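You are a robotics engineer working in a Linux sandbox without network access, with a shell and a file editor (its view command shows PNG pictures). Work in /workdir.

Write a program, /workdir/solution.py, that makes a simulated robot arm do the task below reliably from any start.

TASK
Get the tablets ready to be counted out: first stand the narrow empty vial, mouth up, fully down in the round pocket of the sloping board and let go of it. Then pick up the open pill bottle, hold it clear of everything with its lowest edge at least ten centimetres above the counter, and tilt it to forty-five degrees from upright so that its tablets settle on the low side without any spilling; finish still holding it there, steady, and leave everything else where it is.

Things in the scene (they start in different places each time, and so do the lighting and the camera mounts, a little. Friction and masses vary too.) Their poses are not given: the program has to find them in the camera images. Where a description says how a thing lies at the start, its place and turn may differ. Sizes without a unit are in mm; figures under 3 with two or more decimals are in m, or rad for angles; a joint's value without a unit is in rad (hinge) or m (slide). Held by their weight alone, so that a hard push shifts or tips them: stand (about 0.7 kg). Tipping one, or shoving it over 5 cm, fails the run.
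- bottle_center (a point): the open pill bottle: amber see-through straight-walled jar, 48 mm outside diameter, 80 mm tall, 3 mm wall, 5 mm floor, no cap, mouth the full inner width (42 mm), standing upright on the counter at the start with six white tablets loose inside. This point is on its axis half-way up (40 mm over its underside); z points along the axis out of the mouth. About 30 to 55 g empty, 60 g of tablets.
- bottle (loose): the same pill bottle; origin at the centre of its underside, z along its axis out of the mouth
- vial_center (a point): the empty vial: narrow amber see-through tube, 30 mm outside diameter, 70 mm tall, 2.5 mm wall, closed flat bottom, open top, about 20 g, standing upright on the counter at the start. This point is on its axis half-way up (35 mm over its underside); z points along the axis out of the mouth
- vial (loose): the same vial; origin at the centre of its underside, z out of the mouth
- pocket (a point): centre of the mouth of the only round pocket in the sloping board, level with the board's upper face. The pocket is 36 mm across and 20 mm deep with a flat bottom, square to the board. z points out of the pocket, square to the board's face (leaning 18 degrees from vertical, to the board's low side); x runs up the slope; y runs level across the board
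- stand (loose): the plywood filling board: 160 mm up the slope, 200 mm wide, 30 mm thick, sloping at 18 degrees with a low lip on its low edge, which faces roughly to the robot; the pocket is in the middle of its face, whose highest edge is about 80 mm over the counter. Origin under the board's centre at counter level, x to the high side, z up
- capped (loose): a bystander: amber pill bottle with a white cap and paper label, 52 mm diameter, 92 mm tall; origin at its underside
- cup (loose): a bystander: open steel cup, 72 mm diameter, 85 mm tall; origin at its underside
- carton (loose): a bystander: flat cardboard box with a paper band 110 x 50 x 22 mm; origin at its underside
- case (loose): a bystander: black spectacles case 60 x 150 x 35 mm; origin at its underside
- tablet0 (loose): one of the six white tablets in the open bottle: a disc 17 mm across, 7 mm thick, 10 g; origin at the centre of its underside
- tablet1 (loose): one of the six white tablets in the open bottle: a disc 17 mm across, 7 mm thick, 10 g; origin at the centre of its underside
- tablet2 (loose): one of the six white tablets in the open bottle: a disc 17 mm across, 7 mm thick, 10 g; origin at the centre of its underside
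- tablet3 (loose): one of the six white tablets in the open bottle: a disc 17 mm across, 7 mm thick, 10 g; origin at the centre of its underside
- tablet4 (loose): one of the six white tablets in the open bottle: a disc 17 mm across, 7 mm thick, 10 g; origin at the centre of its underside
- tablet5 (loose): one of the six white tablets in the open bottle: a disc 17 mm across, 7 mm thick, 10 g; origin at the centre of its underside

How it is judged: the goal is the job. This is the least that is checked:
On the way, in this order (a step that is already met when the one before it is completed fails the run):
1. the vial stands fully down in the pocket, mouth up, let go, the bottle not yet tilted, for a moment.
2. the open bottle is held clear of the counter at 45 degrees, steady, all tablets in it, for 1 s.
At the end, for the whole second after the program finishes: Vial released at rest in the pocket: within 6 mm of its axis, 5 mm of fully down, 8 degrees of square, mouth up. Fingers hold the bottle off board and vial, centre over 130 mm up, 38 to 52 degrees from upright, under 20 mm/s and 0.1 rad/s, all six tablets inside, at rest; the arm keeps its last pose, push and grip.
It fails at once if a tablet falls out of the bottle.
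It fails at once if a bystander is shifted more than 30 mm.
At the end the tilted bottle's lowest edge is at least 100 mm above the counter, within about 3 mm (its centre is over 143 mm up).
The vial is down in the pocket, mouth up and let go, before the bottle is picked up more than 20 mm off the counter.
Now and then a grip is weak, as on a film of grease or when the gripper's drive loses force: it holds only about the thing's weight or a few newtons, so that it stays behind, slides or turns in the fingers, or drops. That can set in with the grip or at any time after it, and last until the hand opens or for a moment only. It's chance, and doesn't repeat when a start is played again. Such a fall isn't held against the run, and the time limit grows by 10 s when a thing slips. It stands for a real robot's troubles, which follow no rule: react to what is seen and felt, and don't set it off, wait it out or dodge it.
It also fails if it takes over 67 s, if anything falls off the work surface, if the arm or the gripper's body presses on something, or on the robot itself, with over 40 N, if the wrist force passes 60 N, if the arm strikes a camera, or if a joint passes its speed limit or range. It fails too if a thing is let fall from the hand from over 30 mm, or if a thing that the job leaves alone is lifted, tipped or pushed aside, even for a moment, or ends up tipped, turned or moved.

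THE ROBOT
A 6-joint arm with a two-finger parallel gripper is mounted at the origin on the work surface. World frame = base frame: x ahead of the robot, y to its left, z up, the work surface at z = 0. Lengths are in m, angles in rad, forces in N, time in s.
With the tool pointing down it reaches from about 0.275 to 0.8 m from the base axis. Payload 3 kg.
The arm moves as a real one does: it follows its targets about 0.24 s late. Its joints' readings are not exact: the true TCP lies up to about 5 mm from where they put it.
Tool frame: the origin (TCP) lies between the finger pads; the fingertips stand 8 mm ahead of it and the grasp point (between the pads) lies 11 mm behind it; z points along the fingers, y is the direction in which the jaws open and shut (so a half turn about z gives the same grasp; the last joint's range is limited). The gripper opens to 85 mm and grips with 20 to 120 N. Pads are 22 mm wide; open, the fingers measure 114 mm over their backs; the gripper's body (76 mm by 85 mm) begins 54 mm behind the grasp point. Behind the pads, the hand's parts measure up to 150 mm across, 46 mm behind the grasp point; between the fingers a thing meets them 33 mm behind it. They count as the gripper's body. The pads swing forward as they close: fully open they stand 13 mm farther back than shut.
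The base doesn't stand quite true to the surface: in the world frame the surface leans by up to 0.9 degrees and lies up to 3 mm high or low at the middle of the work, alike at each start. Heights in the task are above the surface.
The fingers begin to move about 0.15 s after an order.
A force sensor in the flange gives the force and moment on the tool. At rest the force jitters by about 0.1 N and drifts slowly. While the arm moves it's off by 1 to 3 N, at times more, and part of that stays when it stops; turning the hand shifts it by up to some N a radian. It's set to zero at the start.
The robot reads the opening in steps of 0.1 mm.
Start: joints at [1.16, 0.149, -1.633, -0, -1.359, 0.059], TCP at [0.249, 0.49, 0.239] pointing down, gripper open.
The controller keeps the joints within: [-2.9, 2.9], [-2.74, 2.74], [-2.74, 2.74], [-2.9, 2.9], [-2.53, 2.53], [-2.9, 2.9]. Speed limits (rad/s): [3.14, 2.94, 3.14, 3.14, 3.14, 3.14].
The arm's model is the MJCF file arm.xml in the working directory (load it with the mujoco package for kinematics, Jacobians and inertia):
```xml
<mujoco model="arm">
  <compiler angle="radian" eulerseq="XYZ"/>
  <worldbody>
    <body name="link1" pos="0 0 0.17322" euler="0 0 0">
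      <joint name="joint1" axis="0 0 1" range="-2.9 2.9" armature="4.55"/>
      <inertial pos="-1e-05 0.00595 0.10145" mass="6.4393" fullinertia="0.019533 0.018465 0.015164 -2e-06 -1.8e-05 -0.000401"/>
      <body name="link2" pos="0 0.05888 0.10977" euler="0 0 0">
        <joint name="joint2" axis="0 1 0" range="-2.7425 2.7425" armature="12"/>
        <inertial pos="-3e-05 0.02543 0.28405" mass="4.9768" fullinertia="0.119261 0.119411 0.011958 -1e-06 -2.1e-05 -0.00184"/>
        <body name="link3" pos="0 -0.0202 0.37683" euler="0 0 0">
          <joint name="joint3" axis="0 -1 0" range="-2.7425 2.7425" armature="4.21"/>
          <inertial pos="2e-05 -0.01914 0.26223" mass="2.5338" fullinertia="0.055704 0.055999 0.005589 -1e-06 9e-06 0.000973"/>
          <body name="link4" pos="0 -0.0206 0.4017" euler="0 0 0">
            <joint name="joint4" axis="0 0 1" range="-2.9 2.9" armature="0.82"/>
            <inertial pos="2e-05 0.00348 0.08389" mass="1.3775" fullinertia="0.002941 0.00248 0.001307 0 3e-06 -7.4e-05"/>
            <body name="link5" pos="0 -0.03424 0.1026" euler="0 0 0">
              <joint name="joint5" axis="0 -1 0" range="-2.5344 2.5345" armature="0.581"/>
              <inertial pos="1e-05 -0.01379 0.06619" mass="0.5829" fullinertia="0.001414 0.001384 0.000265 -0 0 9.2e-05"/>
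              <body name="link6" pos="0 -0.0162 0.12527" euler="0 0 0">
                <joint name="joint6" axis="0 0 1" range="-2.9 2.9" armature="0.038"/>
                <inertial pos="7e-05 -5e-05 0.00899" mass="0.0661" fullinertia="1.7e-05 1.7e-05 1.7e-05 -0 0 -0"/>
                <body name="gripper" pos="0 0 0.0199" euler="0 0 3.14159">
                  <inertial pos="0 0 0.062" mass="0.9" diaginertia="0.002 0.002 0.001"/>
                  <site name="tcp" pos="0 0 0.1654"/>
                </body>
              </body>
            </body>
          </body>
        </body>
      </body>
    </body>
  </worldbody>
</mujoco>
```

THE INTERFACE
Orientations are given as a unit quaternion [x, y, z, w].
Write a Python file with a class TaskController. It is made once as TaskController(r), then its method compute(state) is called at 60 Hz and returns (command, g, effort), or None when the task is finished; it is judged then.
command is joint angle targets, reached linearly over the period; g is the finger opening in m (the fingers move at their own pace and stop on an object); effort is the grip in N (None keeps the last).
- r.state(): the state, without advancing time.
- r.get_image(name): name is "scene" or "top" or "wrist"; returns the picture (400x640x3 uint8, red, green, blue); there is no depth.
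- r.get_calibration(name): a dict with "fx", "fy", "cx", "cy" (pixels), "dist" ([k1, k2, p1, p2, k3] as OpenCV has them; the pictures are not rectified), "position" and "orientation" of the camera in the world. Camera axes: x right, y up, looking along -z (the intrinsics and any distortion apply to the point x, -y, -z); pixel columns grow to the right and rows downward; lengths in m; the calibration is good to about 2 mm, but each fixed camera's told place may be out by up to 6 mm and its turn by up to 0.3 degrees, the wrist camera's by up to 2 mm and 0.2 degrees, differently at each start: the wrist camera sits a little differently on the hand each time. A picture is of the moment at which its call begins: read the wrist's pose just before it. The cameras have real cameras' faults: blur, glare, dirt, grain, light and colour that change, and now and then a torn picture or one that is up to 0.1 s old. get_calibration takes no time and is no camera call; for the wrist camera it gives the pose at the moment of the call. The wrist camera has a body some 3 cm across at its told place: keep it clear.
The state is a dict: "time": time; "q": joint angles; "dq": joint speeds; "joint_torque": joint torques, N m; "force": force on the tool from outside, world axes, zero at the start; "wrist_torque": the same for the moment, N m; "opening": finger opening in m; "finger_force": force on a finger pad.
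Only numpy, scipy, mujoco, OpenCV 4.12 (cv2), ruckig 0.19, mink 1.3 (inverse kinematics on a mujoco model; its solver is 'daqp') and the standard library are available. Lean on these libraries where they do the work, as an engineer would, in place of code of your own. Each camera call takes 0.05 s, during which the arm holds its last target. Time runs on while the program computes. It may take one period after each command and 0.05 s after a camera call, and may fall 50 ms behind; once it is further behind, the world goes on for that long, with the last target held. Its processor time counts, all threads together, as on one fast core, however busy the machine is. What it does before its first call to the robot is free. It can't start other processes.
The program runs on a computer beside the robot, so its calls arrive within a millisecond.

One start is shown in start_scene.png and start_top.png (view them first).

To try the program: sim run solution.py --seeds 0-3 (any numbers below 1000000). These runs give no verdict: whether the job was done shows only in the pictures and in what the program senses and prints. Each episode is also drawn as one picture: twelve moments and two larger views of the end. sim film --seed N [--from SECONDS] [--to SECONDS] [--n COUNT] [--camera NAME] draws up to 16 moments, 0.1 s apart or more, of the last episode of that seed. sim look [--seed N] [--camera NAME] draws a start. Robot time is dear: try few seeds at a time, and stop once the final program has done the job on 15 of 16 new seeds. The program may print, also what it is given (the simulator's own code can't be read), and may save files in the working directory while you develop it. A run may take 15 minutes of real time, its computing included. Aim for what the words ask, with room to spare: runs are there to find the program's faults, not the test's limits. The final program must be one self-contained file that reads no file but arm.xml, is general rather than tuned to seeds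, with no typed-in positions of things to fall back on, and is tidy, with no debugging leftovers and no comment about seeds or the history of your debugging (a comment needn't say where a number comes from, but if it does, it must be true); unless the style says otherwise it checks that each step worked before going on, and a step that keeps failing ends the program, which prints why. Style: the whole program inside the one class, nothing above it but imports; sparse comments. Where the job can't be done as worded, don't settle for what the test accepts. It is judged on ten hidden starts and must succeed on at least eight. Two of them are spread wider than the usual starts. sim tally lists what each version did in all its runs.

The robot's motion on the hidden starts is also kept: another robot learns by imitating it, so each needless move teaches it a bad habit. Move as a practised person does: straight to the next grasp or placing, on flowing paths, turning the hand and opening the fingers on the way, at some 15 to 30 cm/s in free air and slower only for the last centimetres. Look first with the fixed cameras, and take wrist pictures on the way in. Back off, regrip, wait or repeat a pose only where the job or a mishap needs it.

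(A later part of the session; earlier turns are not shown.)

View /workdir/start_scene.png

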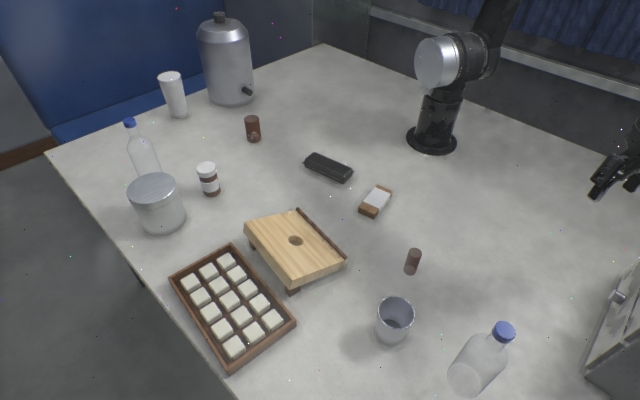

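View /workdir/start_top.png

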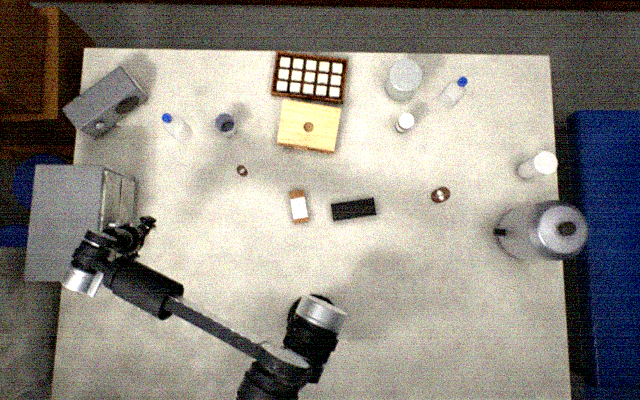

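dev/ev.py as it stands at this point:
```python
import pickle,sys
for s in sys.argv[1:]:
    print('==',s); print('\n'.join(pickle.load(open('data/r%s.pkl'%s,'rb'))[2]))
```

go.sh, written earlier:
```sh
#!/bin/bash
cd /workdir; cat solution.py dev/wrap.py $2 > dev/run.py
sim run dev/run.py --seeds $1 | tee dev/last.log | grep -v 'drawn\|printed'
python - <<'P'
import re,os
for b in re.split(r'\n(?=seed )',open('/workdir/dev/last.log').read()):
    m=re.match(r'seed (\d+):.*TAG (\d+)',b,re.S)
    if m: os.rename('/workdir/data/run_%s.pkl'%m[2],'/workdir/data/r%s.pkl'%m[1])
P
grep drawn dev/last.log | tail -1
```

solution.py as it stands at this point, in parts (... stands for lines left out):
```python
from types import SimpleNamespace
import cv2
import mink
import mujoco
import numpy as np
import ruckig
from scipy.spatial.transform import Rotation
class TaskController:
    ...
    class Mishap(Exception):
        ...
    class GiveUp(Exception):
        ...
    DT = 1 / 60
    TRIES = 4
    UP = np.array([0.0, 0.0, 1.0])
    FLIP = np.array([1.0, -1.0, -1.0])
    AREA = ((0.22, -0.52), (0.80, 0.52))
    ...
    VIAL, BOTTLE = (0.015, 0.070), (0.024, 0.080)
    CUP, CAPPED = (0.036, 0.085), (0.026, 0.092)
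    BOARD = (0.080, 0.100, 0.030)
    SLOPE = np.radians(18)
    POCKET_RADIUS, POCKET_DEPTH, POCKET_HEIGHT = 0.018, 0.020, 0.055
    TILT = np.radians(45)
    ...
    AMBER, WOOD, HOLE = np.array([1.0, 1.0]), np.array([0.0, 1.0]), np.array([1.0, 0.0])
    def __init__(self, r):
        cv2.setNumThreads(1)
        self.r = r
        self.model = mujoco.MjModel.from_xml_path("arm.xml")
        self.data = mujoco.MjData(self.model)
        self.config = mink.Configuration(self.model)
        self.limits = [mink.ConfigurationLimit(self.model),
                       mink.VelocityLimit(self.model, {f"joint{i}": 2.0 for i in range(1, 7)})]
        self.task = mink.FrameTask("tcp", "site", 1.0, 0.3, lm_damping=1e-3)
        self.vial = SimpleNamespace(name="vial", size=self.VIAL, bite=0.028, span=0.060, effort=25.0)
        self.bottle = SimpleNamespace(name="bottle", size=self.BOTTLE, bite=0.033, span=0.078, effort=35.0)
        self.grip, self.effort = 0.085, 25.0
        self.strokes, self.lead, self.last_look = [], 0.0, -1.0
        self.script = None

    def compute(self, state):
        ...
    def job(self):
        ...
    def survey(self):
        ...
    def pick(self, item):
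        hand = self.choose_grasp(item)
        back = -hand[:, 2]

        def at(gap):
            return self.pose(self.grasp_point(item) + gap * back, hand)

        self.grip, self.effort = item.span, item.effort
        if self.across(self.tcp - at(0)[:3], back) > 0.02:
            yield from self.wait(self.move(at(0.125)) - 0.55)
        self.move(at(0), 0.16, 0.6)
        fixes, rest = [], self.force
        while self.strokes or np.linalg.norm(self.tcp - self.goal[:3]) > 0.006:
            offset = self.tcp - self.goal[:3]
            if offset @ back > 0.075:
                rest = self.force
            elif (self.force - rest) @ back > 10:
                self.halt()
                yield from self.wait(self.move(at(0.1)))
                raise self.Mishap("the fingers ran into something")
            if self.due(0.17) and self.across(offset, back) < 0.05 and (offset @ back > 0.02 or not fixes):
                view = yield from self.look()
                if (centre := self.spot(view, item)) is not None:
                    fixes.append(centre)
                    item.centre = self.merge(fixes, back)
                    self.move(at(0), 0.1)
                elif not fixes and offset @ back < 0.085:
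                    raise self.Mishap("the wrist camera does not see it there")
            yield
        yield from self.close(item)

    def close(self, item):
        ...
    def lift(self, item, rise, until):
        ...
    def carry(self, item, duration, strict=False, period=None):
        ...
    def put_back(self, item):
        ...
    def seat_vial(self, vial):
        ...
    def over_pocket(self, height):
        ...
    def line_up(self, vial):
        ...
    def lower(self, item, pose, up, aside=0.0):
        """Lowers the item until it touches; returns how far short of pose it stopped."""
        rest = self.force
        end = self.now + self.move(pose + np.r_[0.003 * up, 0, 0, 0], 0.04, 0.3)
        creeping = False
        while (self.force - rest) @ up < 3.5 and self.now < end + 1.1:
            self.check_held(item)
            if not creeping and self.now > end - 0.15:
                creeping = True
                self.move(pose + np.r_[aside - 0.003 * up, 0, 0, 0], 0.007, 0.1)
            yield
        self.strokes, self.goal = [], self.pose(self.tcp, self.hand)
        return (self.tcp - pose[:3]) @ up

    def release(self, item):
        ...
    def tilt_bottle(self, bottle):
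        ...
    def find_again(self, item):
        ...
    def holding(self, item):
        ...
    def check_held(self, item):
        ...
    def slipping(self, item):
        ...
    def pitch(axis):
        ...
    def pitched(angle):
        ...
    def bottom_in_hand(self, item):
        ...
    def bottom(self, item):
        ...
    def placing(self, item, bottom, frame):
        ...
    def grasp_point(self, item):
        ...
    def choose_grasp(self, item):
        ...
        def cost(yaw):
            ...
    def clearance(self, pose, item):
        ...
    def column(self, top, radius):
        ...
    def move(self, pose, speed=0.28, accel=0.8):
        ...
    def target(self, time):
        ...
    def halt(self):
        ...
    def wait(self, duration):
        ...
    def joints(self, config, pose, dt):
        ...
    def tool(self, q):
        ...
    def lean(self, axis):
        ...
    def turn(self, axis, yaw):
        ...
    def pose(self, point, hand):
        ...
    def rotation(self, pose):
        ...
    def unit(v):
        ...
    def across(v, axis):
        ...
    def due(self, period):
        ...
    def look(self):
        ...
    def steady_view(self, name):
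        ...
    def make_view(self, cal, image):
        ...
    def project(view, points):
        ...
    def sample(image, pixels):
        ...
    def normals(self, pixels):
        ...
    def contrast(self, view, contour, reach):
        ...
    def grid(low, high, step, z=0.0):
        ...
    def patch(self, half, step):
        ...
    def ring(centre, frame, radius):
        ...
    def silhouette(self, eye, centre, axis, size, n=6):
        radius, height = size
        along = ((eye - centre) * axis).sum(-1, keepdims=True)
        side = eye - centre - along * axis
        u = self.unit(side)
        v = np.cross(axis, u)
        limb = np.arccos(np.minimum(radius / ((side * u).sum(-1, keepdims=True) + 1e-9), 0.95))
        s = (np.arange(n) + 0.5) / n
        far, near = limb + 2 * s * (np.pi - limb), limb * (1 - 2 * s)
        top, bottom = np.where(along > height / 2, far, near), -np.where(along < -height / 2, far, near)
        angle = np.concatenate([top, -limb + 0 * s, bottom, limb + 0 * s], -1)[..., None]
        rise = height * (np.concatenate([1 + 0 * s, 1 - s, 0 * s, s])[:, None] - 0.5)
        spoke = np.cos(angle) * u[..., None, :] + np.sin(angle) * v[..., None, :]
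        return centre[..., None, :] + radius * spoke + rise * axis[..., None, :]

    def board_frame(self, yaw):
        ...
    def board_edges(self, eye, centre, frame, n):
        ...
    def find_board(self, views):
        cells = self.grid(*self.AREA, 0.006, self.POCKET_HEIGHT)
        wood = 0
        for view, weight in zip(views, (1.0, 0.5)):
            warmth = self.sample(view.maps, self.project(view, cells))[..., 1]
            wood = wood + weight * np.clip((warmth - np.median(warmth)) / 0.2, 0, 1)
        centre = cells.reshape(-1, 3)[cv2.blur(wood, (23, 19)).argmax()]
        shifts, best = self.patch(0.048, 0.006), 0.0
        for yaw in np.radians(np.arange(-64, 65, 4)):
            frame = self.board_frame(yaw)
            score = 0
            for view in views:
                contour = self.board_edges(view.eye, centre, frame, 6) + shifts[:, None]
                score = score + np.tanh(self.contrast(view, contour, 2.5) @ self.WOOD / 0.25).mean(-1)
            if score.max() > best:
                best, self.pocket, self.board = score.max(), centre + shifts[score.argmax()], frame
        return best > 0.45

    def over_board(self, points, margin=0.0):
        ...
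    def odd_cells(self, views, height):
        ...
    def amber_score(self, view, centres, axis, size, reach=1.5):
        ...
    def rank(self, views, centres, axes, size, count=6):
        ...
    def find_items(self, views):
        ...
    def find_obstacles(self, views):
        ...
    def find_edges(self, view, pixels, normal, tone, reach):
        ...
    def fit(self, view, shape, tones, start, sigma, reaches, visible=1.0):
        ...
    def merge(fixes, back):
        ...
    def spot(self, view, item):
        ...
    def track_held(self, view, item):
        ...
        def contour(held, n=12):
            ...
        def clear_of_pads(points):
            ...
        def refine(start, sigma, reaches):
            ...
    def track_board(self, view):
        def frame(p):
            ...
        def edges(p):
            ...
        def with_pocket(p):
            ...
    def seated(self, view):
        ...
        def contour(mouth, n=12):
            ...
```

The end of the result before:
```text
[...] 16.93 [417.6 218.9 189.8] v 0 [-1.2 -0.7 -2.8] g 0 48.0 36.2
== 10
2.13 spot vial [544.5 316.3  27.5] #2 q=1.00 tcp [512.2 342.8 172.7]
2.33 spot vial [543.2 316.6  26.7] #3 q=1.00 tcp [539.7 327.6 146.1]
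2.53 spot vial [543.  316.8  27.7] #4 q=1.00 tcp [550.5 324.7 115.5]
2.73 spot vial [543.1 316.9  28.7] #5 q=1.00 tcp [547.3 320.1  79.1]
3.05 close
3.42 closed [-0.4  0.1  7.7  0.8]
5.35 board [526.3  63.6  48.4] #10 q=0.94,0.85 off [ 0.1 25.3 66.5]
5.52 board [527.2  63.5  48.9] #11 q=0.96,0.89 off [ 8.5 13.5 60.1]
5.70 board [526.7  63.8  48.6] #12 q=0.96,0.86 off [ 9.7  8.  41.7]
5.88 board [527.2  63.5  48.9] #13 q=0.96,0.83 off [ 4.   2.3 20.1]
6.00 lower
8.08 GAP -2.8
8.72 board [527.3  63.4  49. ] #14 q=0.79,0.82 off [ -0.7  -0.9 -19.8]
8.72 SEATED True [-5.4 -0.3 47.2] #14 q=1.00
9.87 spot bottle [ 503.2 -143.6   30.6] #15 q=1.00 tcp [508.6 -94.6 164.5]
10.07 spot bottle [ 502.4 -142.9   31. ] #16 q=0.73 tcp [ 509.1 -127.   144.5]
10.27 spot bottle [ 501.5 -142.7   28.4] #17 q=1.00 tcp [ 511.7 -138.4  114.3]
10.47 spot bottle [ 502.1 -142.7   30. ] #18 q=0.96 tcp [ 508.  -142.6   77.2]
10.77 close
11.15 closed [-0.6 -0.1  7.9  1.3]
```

```bash
cd /workdir; cat > dev/jt.py <<'E'
import pickle,sys,numpy as np
from scipy.signal import lfilter
np.set_printoptions(precision=1,suppress=True,linewidth=200)
log=pickle.load(open('data/r%s.pkl'%sys.argv[1],'rb'))[0]
a,b,dt=map(float,sys.argv[2:5])
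ts=np.array([l[0]['time'] for l in log]);qm=np.array([l[0]['q'] for l in log]);qc=np.array([l[4][0] for l in log]); tq=np.array([l[0]['joint_torque'] for l in log])
i0=np.searchsorted(ts,b); last=0
for i in range(len(ts)):
    if a<ts[i]<b and ts[i]-last>dt-.001:
        last=ts[i]; print('%.2f'%ts[i],(qc[i]-qc[i0])*1e3,(qm[i]-qc[i0])*1e3,tq[i,:3])
E
python dev/jt.py 9 6.3 9.4 .066; python dev/jt.py 9 4.6 5.4 .033
cat > dev/t5.py <<'E'
import pickle,sys; sys.path.insert(0,'.')
from solution import *
np.set_printoptions(precision=1,suppress=True,linewidth=200)
p=TaskController(None)
for tag,c0,idx,size in((2319,[.3679,.391,.035],range(8,14),p.VIAL),(20939,[.4178,.2162,.03],range(9,15),p.VIAL),(2319,[.4086,-.392,.028],range(41,47),p.BOTTLE)):
  fr=pickle.load(open('data/proto_%s.pkl'%tag,'rb'))[1]
  for k in (1,.985,.97):
   for dh in (0,-.001):
    o=[]
    for i in idx:
        v=p.make_view(fr[i][3],fr[i][4])
        c,g=p.fit(v,lambda x:[p.silhouette(v.eye,x,p.UP,(size[0]*k,size[1]+dh),12)],[p.AMBER],c0,[.03]*3,(4,2,2)); o.append(c[2]*1e3)
    print(tag,k,dh,np.array(o))
  o=[]
  for i in idx:
        v=p.make_view(fr[i][3],fr[i][4])
        c,g=p.fit(v,lambda x:[p.silhouette(v.eye,x[:3],p.UP,(x[3],size[1]),12)],[p.AMBER],c0+[size[0]],[.03]*4,(4,2,2)); o.append('%.1f/%.2f'%(c[2]*1e3,c[3]*1e3))
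  print(o)
E
python dev/t5.py
```

```text
6.31 [   7.  -118.4   -6.2  -16.6 -114.4  -13.8] [ -16.2 -181.1    7.1  -33.5 -203.7   13.5] [10.1 22.9  8.8]
6.42 [  1.6 -88.4  -4.6 -11.1 -86.7  -9.9] [  -6.2 -161.4    2.8  -25.3 -163.8   -2.5] [ 9.9 20.1  8.5]
6.49 [ -2.9 -78.4  -5.1 -10.1 -75.4  -2.4] [  -3.4 -144.9    1.6  -21.7 -142.8   -6.9] [10.2 14.   7.6]
6.59 [ -6.9 -73.2  -5.9  -9.5 -68.5   4.3] [  -2.3 -117.8   -0.3  -16.5 -113.8   -8.3] [7.7 4.2 7.3]
6.66 [ -8.9 -72.5  -5.2  -6.  -68.8   1. ] [  -2.3 -101.5   -2.   -14.   -98.1   -8.3] [ 3.2 -5.7  8.3]
6.78 [ -9.4 -72.4  -5.1  -4.9 -68.8  -0.1] [ -2.3 -83.5  -4.2 -10.8 -81.4  -3.2] [-6.4 -7.3  8.7]
6.84 [ -7.9 -73.6  -7.2  -7.6 -66.2   4.1] [ -2.2 -78.7  -4.4  -8.6 -76.6  -2.1] [-11.   -4.5   8. ]
6.96 [ -6.5 -74.7  -9.1 -10.  -63.7   7.8] [ -2.3 -75.4  -4.8  -7.  -71.5   0. ] [-15.3  -2.    6.5]
7.03 [ -7.  -74.2  -8.6  -8.7 -64.1   5.6] [ -2.9 -75.2  -6.   -6.9 -68.8   2.3] [-12.5  -0.3   7.2]
7.14 [ -7.  -74.1  -8.5  -8.7 -64.2   5.7] [ -4.6 -75.2  -7.8  -7.  -66.    4.6] [-12.2   1.5   7.9]
7.21 [ -6.8 -72.9  -7.3  -9.5 -65.5   7.6] [ -5.4 -75.2  -8.2  -7.  -65.3   5.1] [-12.1   2.8   7.6]
7.28 [ -6.7 -72.3  -7.   -9.7 -65.4   8. ] [ -6.1 -75.2  -8.2  -7.  -64.9   5.4] [-12.    5.6   7.9]
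7.34 [ -6.5 -70.5  -6.8  -9.5 -63.7   7.8] [ -6.5 -74.8  -8.2  -6.9 -64.9   6.1] [-12.   3.   9.]
7.41 [ -6.1 -66.4  -6.4  -9.  -59.9   7.5] [ -6.6 -73.6  -8.2  -6.9 -64.9   6.7] [-12.    1.5  10. ]
7.47 [ -5.5 -60.8  -5.9  -8.3 -54.9   7. ] [ -6.7 -72.3  -8.2  -6.9 -64.9   7.1] [-11.8   3.   11.2]
7.54 [ -4.9 -54.9  -5.3  -7.6 -49.5   6.5] [ -6.7 -70.4  -8.2  -7.  -63.6   7.3] [-10.8   5.   12.8]
7.61 [ -4.3 -48.9  -4.6  -6.9 -44.2   5.9] [ -6.7 -67.3  -8.2  -7.  -60.2   7.3] [-9.4  5.6 14.8]
7.67 [ -3.7 -42.9  -4.   -6.1 -38.9   5.4] [ -6.7 -63.1  -8.2  -6.9 -56.4   7.3] [-7.7  4.9 17.2]
7.74 [ -3.1 -36.9  -3.2  -5.4 -33.6   4.8] [ -6.7 -57.9  -8.2  -6.9 -52.1   7.3] [-5.5  3.9 20. ]
7.81 [ -2.5 -30.8  -2.4  -4.6 -28.3   4.2] [ -6.7 -52.4  -8.2  -6.9 -47.3   7.3] [-3.   3.2 23.3]
7.88 [ -1.9 -24.7  -1.6  -3.9 -23.    3.6] [ -6.7 -46.6  -8.2  -7.  -42.3   7.3] [-0.1  2.8 27.2]
7.94 [ -1.3 -18.9  -0.8  -3.1 -18.    3.1] [ -6.7 -40.7  -8.2  -6.9 -37.2   7.3] [ 3.1  2.6 31.6]
8.01 [ -0.9 -14.5  -0.1  -2.5 -14.2   2.6] [ -6.7 -34.8  -7.4  -6.9 -32.1   6.8] [ 6.7  2.  31. ]
8.07 [ -0.7 -12.3   0.2  -2.3 -12.4   2.4] [ -6.7 -28.9  -5.3  -6.9 -26.9   5.6] [10.6  1.1 29.4]
8.14 [ -0.6 -11.5   0.2  -2.1 -11.7   2.3] [ -6.7 -23.4  -3.3  -6.9 -22.1   4.7] [14.5 -0.9 28.8]
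8.21 [ -0.6 -10.8   0.2  -2.  -10.9   2.2] [ -5.9 -18.9  -2.   -7.  -18.3   4. ] [12.5 -2.7 28.9]
8.28 [-0.5 -9.9  0.2 -1.8 -9.9  2. ] [ -4.6 -15.7  -1.2  -5.4 -15.7   3.5] [11.8 -2.8 29.1]
8.34 [-0.5 -8.9  0.1 -1.6 -9.   1.8] [ -3.3 -13.6  -0.8  -3.9 -13.9   3. ] [11.5 -1.8 29.2]
8.41 [-0.4 -8.   0.1 -1.5 -8.   1.6] [ -2.3 -12.2  -0.4  -3.4 -12.3   2.7] [11.4 -0.8 29.2]
8.47 [-0.4 -7.   0.1 -1.3 -7.1  1.4] [ -1.5 -11.1  -0.2  -2.9 -11.    2.4] [11.4 -0.4 29.1]
8.54 [-0.3 -6.1  0.1 -1.1 -6.1  1.2] [ -1.  -10.   -0.1  -2.5  -9.9   2.1] [11.5 -0.2 29.1]
8.61 [-0.3 -5.2  0.  -0.9 -5.1  1. ] [-0.7 -9.  -0.  -2.1 -8.9  1.9] [11.5 -0.3 29.1]
8.68 [-0.2 -4.2  0.  -0.8 -4.2  0.8] [-0.5 -8.  -0.  -1.8 -7.8  1.7] [11.5 -0.3 29.2]
8.74 [-0.2 -3.3 -0.  -0.6 -3.2  0.6] [-0.4 -6.9  0.  -1.5 -6.8  1.4] [11.5 -0.4 29.1]
8.81 [-0.1 -2.3 -0.  -0.4 -2.3  0.4] [-0.3 -5.9 -0.  -1.3 -5.9  1.2] [11.6 -0.4 29.1]
8.88 [-0.1 -1.4 -0.1 -0.2 -1.3  0.2] [-0.2 -5.   0.  -1.  -4.9  1. ] [11.6 -0.4 29.1]
8.94 [-0.  -0.5 -0.1 -0.  -0.4  0.1] [-0.2 -4.   0.  -0.8 -3.9  0.8] [11.6 -0.4 29. ]
9.01 [ 0.   0.2 -0.1  0.1  0.3 -0.1] [-0.1 -3.   0.  -0.6 -3.   0.6] [11.6 -0.4 29. ]
9.07 [ 0.   0.4 -0.1  0.1  0.5 -0.1] [-0.1 -2.1  0.  -0.4 -2.   0.4] [11.6 -0.6 28.9]
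9.14 [ 0.   0.4 -0.1  0.1  0.5 -0.1] [-0.  -1.2 -0.  -0.2 -1.1  0.2] [11.6 -1.  28.8]
9.21 [ 0.   0.4 -0.1  0.1  0.5 -0.1] [-0.  -0.5 -0.  -0.1 -0.5  0.1] [11.6 -1.3 28.8]
9.28 [ 0.   0.4 -0.1  0.1  0.5 -0.1] [ 0.  -0.1 -0.  -0.  -0.1  0. ] [11.6 -1.3 28.7]
9.34 [0. 0. 0. 0. 0. 0.] [ 0.   0.2  0.   0.   0.2 -0. ] [11.6 -1.1 28.6]
4.61 [ -4.1 167.9 -69.6  -5.  229.5   9.4] [ -4.  166.3 -69.2  -4.9 228.6   9.8] [-12.2  -1.3   5.5]
4.64 [ -4.1 167.9 -69.6  -5.  229.5   9.4] [ -4.  166.6 -69.3  -4.9 228.8   9.7] [-12.3  -1.3   5.4]
4.67 [ -4.1 167.8 -69.6  -5.  229.5   9.4] [ -4.1 166.6 -69.2  -5.  228.9   9.7] [-12.    1.1   5.2]
4.71 [ -4.1 167.5 -69.5  -5.  229.1   9.4] [ -4.1 166.6 -69.2  -5.  228.9   9.7] [-12.    1.2   5.1]
4.74 [ -4.1 166.6 -69.4  -5.  228.    9.4] [ -4.1 166.6 -69.2  -5.  228.9   9.7] [-12.1   1.3   5.1]
4.78 [ -4.1 164.9 -69.   -5.  225.9   9.4] [ -4.1 166.6 -69.2  -4.9 228.9   9.7] [-12.1   1.1   5.1]
4.81 [ -4.1 162.  -68.5  -5.  222.5   9.4] [ -4.1 166.6 -69.2  -4.9 228.9   9.7] [-12.1   0.2   5.2]
4.84 [ -4.1 157.9 -67.6  -5.  217.5   9.4] [ -4.1 166.6 -69.2  -4.9 228.9   9.7] [-12.2  -2.1   5.4]
4.88 [ -4.1 152.4 -66.4  -5.  210.8   9.4] [ -4.1 166.6 -69.2  -4.9 228.9   9.7] [-12.1  -6.6   5.7]
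4.91 [ -4.1 145.6 -64.9  -5.  202.5   9.4] [ -4.1 166.6 -69.2  -5.  228.9   9.7] [-12.1 -14.2   6.4]
4.94 [ -4.1 137.5 -62.8  -5.  192.4   9.4] [ -4.1 166.6 -69.2  -4.9 228.9   9.7] [-12.2 -25.6   7.5]
4.97 [ -4.1 128.3 -60.4  -5.  180.7   9.4] [ -4.1 166.6 -69.2  -4.9 228.9   9.7] [-12.2 -41.4   9.1]
5.01 [ -4.1 118.1 -57.4  -5.  167.5   9.4] [ -4.1 166.4 -69.3  -4.9 228.6   9.7] [-12.2 -54.4  11.2]
5.04 [ -4.1  90.3 -47.7  -5.  130.1   9.4] [ -4.1 165.3 -69.4  -4.9 226.    9.6] [-12.2 -65.   14.3]
5.11 [ -4.1  84.8 -45.5  -5.  122.3   9.4] [ -4.1 157.8 -69.4  -4.9 211.6   9.7] [-12.2 -76.2  25.7]
5.14 [ -4.1  73.7 -40.7  -5.  106.4   9.4] [ -4.1 151.  -69.3  -4.9 201.1   9.7] [-12.2 -67.1  31.7]
5.17 [ -4.1  55.1 -31.7  -5.   78.8   9.4] [ -4.1 142.8 -68.7  -4.9 190.2   9.7] [-12.2 -66.3  35. ]
5.26 [ -4.1  37.5 -21.9  -5.   51.5   9.4] [ -4.1 118.6 -62.1  -4.9 161.3   9.6] [-12.1 -59.3  32.2]
5.29 [ -4.   28.2 -16.1  -4.8  36.6   9.2] [ -4.1 108.1 -58.1  -4.9 148.2   9.7] [-12.1 -50.6  29.8]
5.33 [ -3.6  19.4 -10.6  -4.3  23.1   8.2] [ -4.1  97.8 -53.9  -4.9 134.7   9.7] [-12.1 -51.   29.8]
5.36 [-2.7 11.3 -5.7 -3.2 11.7  6.2] [ -4.1  87.7 -49.6  -4.9 121.    9.7] [-12.1 -51.7  30.4]
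5.39 [-1.1  3.6 -1.6 -1.3  3.1  2.5] [ -4.1  77.6 -45.   -4.9 106.8   9.7] [-11.9 -51.3  30.8]
2319 1 0 [33.1 33.6 34.1 34.9 35.  34.9]
2319 1 -0.001 [34.2 34.6 35.1 35.9 36.1 35.9]
2319 0.985 0 [35.7 35.8 35.7 36.  36.3 36.1]
2319 0.985 -0.001 [36.7 36.8 36.7 37.  37.1 37. ]
2319 0.97 0 [38.1 37.9 37.3 37.2 37.5 37.3]
2319 0.97 -0.001 [39.2 38.9 38.4 38.1 38.4 38.2]
['32.0/15.11', '32.1/15.16', '33.3/15.12', '34.3/15.11', '34.8/15.05', '35.1/14.97']
20939 1 0 [27.5 28.3 29.1 29.9 30.  30. ]
20939 1 -0.001 [28.7 29.5 30.2 30.9 31.  31. ]
20939 0.985 0 [30.1 30.4 30.7 31.1 31.2 31. ]
20939 0.985 -0.001 [31.1 31.5 31.7 32.  32.2 32.2]
20939 0.97 0 [32.5 32.7 32.3 32.5 32.5 32.4]
20939 0.97 -0.001 [33.8 33.8 33.4 33.3 33.4 33.4]
['25.3/15.20', '27.1/15.13', '28.1/15.14', '28.9/15.17', '30.0/15.00', '30.6/14.90']
2319 1 0 [26.  26.3 27.4 28.1 28.4 28.4]
2319 1 -0.001 [26.9 26.7 28.2 28.9 29.1 29.1]
2319 0.985 0 [29.2 28.7 29.5 29.7 29.8 29.7]
2319 0.985 -0.001 [29.6 29.5 30.2 30.4 30.5 30.5]
2319 0.97 0 [32.3 31.5 31.6 31.5 31.3 31.4]
2319 0.97 -0.001 [32.8 32.2 32.2 32.  32.1 31.8]
['14.3/25.44', '17.3/25.22', '21.7/25.07', '25.7/24.60', '25.8/24.66', '26.3/24.58']
```

```bash
cd /workdir; python - <<'E'
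s=open('solution.py').read()
def rep(a,b):
    global s
    assert s.count(a)==1,(a,s.count(a)); s=s.replace(a,b)
rep("""        radius, height = size
        along =""","""        radius, height = 0.98 * size[0], size[1]  # outlines look a little narrower than the things are
        along =""")
rep("""                best, self.pocket, self.board = score.max(), centre + shifts[score.argmax()], frame
        return best > 0.45
""","""                best, start = score.max(), np.r_[centre + shifts[score.argmax()], yaw]
        if best < 0.45:
            return False
        fits = [self.fit(view, lambda p: [self.board_edges(view.eye, p[:3], self.board_frame(p[3]), 12)],
                         [self.WOOD], start, [0.01, 0.01, 1e-4, 0.1], (5, 3)) for view in views]
        params = np.average([params for params, _ in fits], 0, [good.mean() ** 4 + 1e-6 for _, good in fits])
        self.pocket, self.board = params[:3], self.board_frame(params[3])
        return True
""")
rep("""            yield
        yield from self.close(item)
""","""            yield
        if item is self.vial and not self.aligned:
            # The fixed cameras' error is much the same all over the counter.
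            error, self.aligned = (item.centre - expected) * [0.8, 0.8, 0.6], True
            self.pocket, self.bottle.centre = self.pocket + error, self.bottle.centre + error
        yield from self.close(item)
""")
rep("fixes, rest = [], self.force\n","fixes, rest, expected = [], self.force, item.centre\n")
rep("self.script = None\n","self.script, self.aligned = None, False\n")
rep("np.r_[0.003 * up, 0, 0, 0], 0.04, 0.3)","np.r_[0.002 * up, 0, 0, 0], 0.045, 0.3)")
rep("aside - 0.003 * up, 0, 0, 0], 0.007","aside - 0.004 * up, 0, 0, 0], 0.007")
rep("self.now > end - 0.15","self.now > end - 0.2")
open('solution.py','w').write(s)
E
dev/go.sh 12-23; python dev/ev.py $(seq 12 23) | grep '==\|GAP\|SEAT\|None'
```

```text
seed 12: ran (17.06 s, 0.33 s of it while the program computed)
  peaks (forces smoothed over 0.04 s; joint_speed as a share of its limit): {'wrist_N': 13.85, 'joint_speed': 0.25}
    The vial is in its pocket and the bottle is held at 45 degrees.
    TAG 101726559
seed 13: ran (17.45 s, 0.23 s of it while the program computed)
  peaks (forces smoothed over 0.04 s; joint_speed as a share of its limit): {'wrist_N': 20.24, 'joint_speed': 0.27}
    The vial is in its pocket and the bottle is held at 45 degrees.
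    TAG 101000563
seed 14: ran (19.8 s, 0.35 s of it while the program computed)
  peaks (forces smoothed over 0.04 s; joint_speed as a share of its limit): {'wrist_N': 14.85, 'joint_speed': 0.51}
    The vial is in its pocket and the bottle is held at 45 degrees.
    TAG 96761978
seed 15: ran (19.63 s, 0.43 s of it while the program computed)
  peaks (forces smoothed over 0.04 s; joint_speed as a share of its limit): {'wrist_N': 17.28, 'joint_speed': 0.27}
    The vial is in its pocket and the bottle is held at 45 degrees.
    TAG 91559473
seed 16: ran (21.01 s, 0.21 s of it while the program computed)
  peaks (forces smoothed over 0.04 s; joint_speed as a share of its limit): {'wrist_N': 22.67, 'joint_speed': 0.28}
    4.4 s, vial: it slid out of the fingers
    The vial is in its pocket and the bottle is held at 45 degrees.
    TAG 91037240
seed 17: ran (18.98 s, 0.3 s of it while the program computed)
  peaks (forces smoothed over 0.04 s; joint_speed as a share of its limit): {'wrist_N': 22.29, 'joint_speed': 0.27}
    The vial is in its pocket and the bottle is held at 45 degrees.
    TAG 122299523
seed 18: ran (19.13 s, 0.17 s of it while the program computed)
  peaks (forces smoothed over 0.04 s; joint_speed as a share of its limit): {'wrist_N': 17.39, 'joint_speed': 0.27}
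    The vial is in its pocket and the bottle is held at 45 degrees.
    TAG 90964471
seed 19: ran (17.7 s, 0.25 s of it while the program computed)
  peaks (forces smoothed over 0.04 s; joint_speed as a share of its limit): {'wrist_N': 16.51, 'joint_speed': 0.59}
    The vial is in its pocket and the bottle is held at 45 degrees.
    TAG 100590085
seed 20: ran (19.42 s, 0.53 s of it while the program computed)
  peaks (forces smoothed over 0.04 s; joint_speed as a share of its limit): {'wrist_N': 16.73, 'joint_speed': 0.3}
    The vial is in its pocket and the bottle is held at 45 degrees.
    TAG 82587525
seed 21: ran (22.61 s, 0.33 s of it while the program computed)
  peaks (forces smoothed over 0.04 s; joint_speed as a share of its limit): {'wrist_N': 22.95, 'joint_speed': 0.28}
    10.5 s, vial: it caught 17 mm above the pocket's floor
    The vial is in its pocket and the bottle is held at 45 degrees.
    TAG 89564888
seed 22: ran (19.12 s, 0.38 s of it while the program computed)
  peaks (forces smoothed over 0.04 s; joint_speed as a share of its limit): {'wrist_N': 12.21, 'joint_speed': 0.26}
    The vial is in its pocket and the bottle is held at 45 degrees.
    TAG 101267572
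seed 23: ran (19.51 s, 0.24 s of it while the program computed)
  peaks (forces smoothed over 0.04 s; joint_speed as a share of its limit): {'wrist_N': 20.79, 'joint_speed': 0.25}
    4.2 s, vial: it slid out of the fingers
    The vial is in its pocket and the bottle is held at 45 degrees.
    TAG 90357242
12 run
seed 23 drawn, picture: /workdir/pics/film_41_23.png
== 12
7.78 GAP -2.2
8.41 SEATED True [-3.4  1.1 49. ] #14 q=1.00
== 13
7.97 GAP -3.7
8.62 SEATED True [-2.9 -0.5 49.9] #13 q=1.00
11.08 spot bottle None #17 q=0.62 tcp [ 482.6 -363.    74. ]
== 14
10.76 GAP -2.3
11.39 SEATED True [-3.8  1.5 49.7] #19 q=1.00
== 15
10.46 GAP -3.1
11.11 SEATED True [-3.2  0.4 49.3] #17 q=1.00
== 16
11.79 GAP -3.7
12.44 SEATED True [-4.2  0.2 48.8] #25 q=0.96
== 17
9.53 GAP -2.6
10.16 SEATED True [-3.1 -2.  49.8] #15 q=0.96
== 18
10.15 GAP -3.0
10.78 SEATED True [-1.6 -2.4 48.4] #17 q=0.77
== 19
8.50 GAP 0.7
9.13 SEATED True [-2.  -1.  50.8] #14 q=0.96
== 20
10.16 GAP -3.0
10.79 SEATED True [-3.1  1.2 49.4] #16 q=1.00
== 21
10.53 GAP 16.6
13.29 GAP 3.4
13.94 SEATED True [-3.6 -0.1 49.4] #30 q=1.00
== 22
10.04 GAP -2.7
10.68 SEATED True [-4.  -1.1 48.8] #16 q=1.00
== 23
10.24 GAP -1.6
10.89 SEATED True [-3.5 -0.4 49.4] #21 q=1.00
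```

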